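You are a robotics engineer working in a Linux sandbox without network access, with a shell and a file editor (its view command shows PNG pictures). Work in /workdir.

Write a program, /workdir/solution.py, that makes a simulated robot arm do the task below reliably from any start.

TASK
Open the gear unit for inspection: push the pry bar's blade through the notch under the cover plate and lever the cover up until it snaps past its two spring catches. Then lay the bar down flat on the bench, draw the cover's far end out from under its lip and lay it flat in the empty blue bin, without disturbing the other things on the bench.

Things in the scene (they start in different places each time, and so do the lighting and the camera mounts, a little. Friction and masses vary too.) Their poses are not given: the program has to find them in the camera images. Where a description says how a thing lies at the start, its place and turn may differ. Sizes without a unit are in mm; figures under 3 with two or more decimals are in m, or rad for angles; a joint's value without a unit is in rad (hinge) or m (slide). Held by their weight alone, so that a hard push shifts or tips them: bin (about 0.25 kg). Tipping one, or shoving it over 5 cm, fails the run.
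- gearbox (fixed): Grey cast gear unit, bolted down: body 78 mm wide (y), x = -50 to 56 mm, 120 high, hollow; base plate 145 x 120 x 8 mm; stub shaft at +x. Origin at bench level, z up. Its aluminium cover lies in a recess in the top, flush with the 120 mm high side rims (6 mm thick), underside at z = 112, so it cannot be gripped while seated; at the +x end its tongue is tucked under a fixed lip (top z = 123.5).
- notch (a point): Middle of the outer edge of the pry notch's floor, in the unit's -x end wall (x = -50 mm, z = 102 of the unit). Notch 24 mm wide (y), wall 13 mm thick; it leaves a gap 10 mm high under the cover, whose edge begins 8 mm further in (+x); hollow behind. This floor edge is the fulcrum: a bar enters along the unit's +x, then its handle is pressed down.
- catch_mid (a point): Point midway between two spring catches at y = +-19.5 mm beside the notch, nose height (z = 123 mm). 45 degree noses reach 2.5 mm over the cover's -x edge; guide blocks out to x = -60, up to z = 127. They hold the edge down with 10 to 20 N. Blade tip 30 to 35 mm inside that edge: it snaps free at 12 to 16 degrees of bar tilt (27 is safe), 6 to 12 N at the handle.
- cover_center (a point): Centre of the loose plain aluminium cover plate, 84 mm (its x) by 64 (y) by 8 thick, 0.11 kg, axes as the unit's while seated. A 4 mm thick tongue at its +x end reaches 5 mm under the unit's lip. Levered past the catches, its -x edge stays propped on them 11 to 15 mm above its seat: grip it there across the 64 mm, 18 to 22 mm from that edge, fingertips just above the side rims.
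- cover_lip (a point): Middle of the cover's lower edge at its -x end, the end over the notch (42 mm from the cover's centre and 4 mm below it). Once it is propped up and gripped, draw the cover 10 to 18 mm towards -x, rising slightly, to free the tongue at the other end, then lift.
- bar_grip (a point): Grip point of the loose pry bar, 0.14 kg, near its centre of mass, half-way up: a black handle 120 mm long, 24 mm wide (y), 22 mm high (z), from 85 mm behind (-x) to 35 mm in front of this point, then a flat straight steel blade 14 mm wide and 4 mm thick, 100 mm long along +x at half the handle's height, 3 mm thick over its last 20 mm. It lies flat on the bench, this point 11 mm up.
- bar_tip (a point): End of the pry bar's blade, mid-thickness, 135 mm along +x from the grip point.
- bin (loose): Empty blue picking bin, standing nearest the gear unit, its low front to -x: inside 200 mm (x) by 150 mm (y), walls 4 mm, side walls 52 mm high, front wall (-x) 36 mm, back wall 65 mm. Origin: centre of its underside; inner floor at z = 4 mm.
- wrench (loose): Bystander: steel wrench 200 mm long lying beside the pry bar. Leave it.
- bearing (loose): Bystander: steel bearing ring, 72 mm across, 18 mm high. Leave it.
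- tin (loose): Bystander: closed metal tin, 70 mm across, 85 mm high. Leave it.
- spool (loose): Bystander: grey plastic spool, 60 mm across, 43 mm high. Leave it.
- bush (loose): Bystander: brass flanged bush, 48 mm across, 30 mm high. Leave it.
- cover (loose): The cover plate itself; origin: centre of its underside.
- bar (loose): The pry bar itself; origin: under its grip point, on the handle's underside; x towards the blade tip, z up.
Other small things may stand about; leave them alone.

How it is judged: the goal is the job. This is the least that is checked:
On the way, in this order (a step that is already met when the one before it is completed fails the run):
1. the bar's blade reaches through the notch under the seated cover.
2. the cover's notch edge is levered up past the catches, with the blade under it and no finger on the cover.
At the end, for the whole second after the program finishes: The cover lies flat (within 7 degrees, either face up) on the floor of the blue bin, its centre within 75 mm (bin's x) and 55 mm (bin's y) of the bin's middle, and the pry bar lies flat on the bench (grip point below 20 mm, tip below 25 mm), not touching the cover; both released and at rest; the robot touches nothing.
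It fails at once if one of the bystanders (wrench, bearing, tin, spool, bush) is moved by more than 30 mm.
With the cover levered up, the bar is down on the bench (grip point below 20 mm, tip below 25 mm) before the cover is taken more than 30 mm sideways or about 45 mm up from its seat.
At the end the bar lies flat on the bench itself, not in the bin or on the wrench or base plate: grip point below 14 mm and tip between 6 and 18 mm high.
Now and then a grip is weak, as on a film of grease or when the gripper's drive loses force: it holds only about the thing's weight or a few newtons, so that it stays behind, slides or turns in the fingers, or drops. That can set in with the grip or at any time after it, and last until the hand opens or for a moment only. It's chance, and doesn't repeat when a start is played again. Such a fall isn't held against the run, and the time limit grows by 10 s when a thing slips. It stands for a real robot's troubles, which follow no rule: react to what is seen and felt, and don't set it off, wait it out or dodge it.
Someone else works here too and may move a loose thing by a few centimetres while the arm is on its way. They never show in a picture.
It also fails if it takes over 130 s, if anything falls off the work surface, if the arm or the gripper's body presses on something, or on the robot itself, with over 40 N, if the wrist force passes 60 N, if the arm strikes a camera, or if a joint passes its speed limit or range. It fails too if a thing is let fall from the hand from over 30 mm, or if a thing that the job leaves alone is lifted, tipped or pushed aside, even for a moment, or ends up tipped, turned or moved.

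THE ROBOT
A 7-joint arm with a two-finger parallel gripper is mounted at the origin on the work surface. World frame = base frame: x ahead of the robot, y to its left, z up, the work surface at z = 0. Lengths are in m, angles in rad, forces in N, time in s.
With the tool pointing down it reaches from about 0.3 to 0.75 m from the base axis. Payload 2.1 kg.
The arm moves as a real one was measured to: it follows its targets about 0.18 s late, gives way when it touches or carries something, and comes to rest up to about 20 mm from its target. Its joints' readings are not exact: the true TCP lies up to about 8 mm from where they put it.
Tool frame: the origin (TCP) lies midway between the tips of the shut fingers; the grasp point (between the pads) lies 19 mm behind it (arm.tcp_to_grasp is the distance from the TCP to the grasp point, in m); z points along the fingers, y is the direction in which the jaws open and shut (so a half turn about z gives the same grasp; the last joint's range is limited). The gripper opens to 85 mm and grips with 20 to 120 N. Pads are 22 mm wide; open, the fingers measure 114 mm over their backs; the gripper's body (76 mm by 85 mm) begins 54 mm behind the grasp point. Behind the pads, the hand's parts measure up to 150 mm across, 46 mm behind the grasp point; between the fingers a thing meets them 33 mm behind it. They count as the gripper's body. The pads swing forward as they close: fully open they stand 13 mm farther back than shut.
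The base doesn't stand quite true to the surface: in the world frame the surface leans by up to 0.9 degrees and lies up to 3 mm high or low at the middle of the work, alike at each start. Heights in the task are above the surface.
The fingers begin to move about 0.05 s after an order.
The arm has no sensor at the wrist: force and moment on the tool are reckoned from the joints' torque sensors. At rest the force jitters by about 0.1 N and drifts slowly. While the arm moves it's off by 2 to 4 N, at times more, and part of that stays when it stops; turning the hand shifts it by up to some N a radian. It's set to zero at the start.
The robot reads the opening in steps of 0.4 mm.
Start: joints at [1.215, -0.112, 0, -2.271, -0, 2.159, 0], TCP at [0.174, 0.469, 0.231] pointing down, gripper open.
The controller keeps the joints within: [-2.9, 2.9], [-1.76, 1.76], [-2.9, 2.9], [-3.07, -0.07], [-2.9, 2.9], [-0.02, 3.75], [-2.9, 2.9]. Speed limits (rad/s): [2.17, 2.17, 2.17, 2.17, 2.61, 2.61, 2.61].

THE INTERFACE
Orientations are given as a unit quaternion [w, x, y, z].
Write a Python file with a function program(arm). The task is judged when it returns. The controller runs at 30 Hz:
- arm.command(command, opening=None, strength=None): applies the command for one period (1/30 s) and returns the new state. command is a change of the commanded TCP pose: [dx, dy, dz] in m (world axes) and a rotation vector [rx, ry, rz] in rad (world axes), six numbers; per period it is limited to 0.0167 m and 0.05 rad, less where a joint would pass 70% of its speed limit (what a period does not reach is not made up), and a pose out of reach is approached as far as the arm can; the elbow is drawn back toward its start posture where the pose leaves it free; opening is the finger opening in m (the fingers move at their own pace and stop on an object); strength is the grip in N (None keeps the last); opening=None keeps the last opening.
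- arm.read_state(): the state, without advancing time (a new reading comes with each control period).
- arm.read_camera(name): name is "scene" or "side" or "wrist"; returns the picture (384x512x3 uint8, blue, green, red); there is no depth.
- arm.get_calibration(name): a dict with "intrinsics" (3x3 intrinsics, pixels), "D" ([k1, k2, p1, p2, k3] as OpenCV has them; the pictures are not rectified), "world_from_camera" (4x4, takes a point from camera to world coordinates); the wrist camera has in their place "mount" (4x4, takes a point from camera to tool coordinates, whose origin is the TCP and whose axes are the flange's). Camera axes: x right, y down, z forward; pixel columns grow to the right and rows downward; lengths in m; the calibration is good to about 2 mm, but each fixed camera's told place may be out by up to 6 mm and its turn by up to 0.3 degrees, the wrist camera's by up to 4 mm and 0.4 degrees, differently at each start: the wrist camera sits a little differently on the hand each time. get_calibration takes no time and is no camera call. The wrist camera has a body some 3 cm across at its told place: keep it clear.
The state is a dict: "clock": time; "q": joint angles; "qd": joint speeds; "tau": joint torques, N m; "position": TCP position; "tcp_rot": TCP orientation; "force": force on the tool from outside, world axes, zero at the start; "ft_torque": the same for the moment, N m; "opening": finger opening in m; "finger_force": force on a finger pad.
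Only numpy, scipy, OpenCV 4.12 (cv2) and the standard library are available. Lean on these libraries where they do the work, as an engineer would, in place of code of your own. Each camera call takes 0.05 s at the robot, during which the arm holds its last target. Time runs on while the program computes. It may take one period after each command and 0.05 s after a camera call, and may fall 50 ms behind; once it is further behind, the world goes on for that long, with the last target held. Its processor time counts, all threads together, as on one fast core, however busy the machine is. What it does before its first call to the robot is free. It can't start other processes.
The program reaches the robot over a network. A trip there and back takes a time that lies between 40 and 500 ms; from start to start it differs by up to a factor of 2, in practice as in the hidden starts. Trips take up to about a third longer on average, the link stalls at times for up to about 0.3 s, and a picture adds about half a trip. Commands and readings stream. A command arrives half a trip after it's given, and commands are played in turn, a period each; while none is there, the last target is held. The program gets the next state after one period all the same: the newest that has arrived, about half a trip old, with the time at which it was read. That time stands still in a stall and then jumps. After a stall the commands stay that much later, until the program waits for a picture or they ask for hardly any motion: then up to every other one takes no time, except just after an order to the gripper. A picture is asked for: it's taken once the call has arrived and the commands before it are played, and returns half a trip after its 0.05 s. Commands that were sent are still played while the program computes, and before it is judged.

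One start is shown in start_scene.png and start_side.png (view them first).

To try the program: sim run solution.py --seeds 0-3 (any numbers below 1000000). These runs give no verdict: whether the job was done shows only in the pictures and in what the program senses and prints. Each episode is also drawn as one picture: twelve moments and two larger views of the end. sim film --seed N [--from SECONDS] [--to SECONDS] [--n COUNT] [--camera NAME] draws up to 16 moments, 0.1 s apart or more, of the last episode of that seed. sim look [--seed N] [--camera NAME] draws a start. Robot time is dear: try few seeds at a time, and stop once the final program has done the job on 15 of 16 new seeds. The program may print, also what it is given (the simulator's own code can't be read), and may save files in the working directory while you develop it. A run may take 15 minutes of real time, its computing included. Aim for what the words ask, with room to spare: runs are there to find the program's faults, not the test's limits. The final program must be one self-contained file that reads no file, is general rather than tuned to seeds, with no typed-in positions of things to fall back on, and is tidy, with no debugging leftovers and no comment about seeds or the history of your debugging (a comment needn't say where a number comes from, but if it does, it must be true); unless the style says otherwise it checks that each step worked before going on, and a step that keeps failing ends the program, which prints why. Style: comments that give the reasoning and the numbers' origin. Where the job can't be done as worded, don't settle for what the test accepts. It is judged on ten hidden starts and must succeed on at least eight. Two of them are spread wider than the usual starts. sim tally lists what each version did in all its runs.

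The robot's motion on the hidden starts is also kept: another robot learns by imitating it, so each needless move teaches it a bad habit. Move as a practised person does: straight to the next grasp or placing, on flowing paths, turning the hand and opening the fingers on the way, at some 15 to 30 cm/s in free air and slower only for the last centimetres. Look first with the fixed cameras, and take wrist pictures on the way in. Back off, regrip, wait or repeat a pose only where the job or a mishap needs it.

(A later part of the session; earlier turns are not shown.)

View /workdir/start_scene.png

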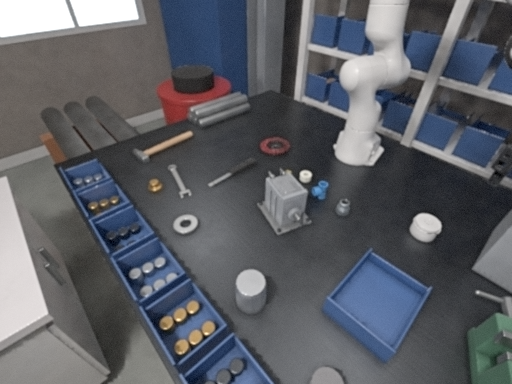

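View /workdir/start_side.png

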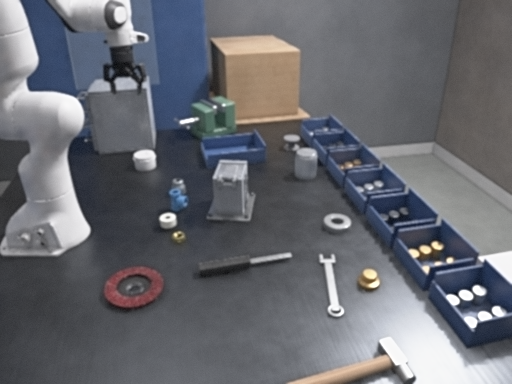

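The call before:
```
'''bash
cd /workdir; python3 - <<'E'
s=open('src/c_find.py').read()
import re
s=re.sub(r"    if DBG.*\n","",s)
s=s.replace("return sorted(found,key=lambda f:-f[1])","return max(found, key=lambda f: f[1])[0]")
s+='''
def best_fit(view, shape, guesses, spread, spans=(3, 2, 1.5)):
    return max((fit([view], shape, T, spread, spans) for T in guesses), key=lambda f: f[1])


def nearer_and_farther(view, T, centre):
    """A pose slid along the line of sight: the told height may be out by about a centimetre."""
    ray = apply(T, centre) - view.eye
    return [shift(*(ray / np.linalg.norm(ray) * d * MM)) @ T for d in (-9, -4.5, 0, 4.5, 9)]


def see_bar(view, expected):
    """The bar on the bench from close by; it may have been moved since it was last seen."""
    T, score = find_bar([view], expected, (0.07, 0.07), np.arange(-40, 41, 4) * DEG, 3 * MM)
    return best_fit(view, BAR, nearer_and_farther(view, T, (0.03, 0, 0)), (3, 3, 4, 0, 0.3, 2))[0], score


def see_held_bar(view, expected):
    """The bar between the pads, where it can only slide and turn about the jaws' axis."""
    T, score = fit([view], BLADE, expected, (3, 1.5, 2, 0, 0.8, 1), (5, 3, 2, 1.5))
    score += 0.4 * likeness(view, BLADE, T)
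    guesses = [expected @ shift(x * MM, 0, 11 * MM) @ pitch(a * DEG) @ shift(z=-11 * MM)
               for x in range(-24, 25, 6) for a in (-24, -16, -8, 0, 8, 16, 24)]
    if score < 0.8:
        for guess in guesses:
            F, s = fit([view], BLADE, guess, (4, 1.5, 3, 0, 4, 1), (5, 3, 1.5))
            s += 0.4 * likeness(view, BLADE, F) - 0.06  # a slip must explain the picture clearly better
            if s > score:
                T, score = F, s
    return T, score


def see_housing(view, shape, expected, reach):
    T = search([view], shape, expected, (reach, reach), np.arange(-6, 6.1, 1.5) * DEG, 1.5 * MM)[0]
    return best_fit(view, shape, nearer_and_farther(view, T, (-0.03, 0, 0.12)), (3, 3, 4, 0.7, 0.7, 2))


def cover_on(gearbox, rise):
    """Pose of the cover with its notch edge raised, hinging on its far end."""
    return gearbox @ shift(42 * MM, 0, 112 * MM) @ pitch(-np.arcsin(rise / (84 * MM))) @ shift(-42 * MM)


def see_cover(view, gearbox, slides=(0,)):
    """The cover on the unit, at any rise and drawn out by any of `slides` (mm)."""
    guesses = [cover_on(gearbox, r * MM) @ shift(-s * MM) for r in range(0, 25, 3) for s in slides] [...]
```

View /workdir/o.png

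View /workdir/o2.png

```text
seed 2: ran (29.27 s, 0.96 s of it while the program computed)
  peaks (forces smoothed over 0.04 s; joint_speed as a share of its limit): {'wrist_N': 25.69, 'joint_speed': 0.52}; upsets: ['bar was moved 19 mm at 5.1 s']
  printed:
      1.1 find_bar [630.7, -215.0, -0.0, 0.0, -0.0, 65.5] rel  s=1.13 424ms
    plan 0.012 18.0 0.0 0.2937796907120497
          look: off aim [-0.3, 0.9, -1.9, -0.2, 0.2, 0.0] qd 0.100 F [-0.8, -0.2, -0.9] q7 1.21 q4 -1.73 op 45.9
      6.2 see_bar [648.7, -234.8, 3.3, 0.0, 0.0, 65.4] rel [-10.6, -24.5, 3.3, 0.0, 0.0, -0.1] s=1.12 92ms
    grip True
          look: off aim [-0.7, 0.4, 2.8, 0.3, -0.2, 0.0] qd 0.002 F [-0.5, -0.4, -2.7] q7 1.18 q4 -2.25 op 20.7
     10.3 see_held_bar [500.2, -150.5, 146.0, -0.1, -0.5, 73.6] rel [-0.0, 0.3, 0.3, 0.0, -0.1, -0.2] s=1.13 3ms
     10.3 see_housing [554.7, 14.8, 1.2, -0.2, 0.2, 71.8] rel [-8.8, -5.3, 1.2, -0.2, 0.2, -2.0] s=0.67 16ms
    inserted False
          look: off aim [-11.4, -35.6, -12.3, -3.1, 0.1, -1.1] qd 0.007 F [-7.6, -12.8, -4.7] q7 0.76 q4 -2.22 op 20.7
     14.1 see_housing [554.1, 21.4, -0.5, -0.1, 0.0, 72.2] rel [6.1, 2.6, -1.7, 0.1, -0.1, 0.4] s=0.65 15ms
     14.1 see_cover [554.0, 21.5, 111.5, -0.1, 0.0, 72.2] rel [-0.0, 0.0, 112.0, 0.0, 0.0, 0.0] s=0.00 0ms
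     14.1 see_held_bar [501.3, -148.1, 50.0, -1.3, -17.9, 71.3] rel [-0.2, -0.0, 0.1, -0.0, -0.0, 0.2] s=1.23 3ms
    rise 0.0
          look: off aim [-1.3, -0.1, 4.4, -0.1, 0.1, -0.0] qd 0.001 F [-1.6, -0.7, -0.4] q7 1.30 q4 -2.03 op 45.9
     17.3 see_bar [651.5, -92.3, 5.3, -0.0, -0.0, -123.1] rel [163.5, -2.8, 2.1, -0.0, -0.0, -180.0] s=1.00 81ms
          look: off aim [0.1, -2.2, -0.6, -0.0, 0.1, -0.1] qd 0.017 F [-2.4, 0.4, -1.0] q7 1.90 q4 -2.17 op 77.7
     20.1 see_housing [556.3, 14.5, 3.7, -0.5, -0.1, 72.0] rel [0.2, -1.6, 2.5, -0.2, -0.3, 0.2] s=0.59 15ms
     20.1 see_cover [554.9, 13.3, 115.6, -0.4, -0.3, 71.9] rel [-1.3, 0.1, 111.9, 0.0, -0.1, -0.1] s=0.80 11ms
    rise -0.00021875359984284415
    grip False
          look: off aim [1.6, -0.1, 2.0, -0.1, -0.1, -0.2] qd 0.067 F [-1.7, 0.2, 0.7] q7 2.29 q4 -2.47 op 0.0
     24.6 see_bin [391.2, 288.7, 0.7, -0.0, 0.0, -5.6] rel [13.4, -5.5, 0.7, -0.0, 0.0, -0.2] s=0.72 8ms
          look: off aim [-0.4, -0.4, -0.6, 0.1, 0.0, 0.1] qd 0.020 F [-1.3, 0.1, 0.8] q7 2.28 q4 -2.48 op 78.1
seed 2 drawn, picture: /workdir/pics/film_51_2.png
1 run
Traceback (most recent call last):
  File "/workdir/vr.py", line 5, in <module>
    R=pickle.load(open('data/r_%s.pkl'%seed,'rb'))
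ModuleNotFoundError: No module named 'program'
Traceback (most recent call last):
  File "/workdir/pl.py", line 5, in <module>
    R=pickle.load(open('data/r_%s.pkl'%sys.argv[1],'rb'));S=R['steps']
ModuleNotFoundError: No module named 'program'
```

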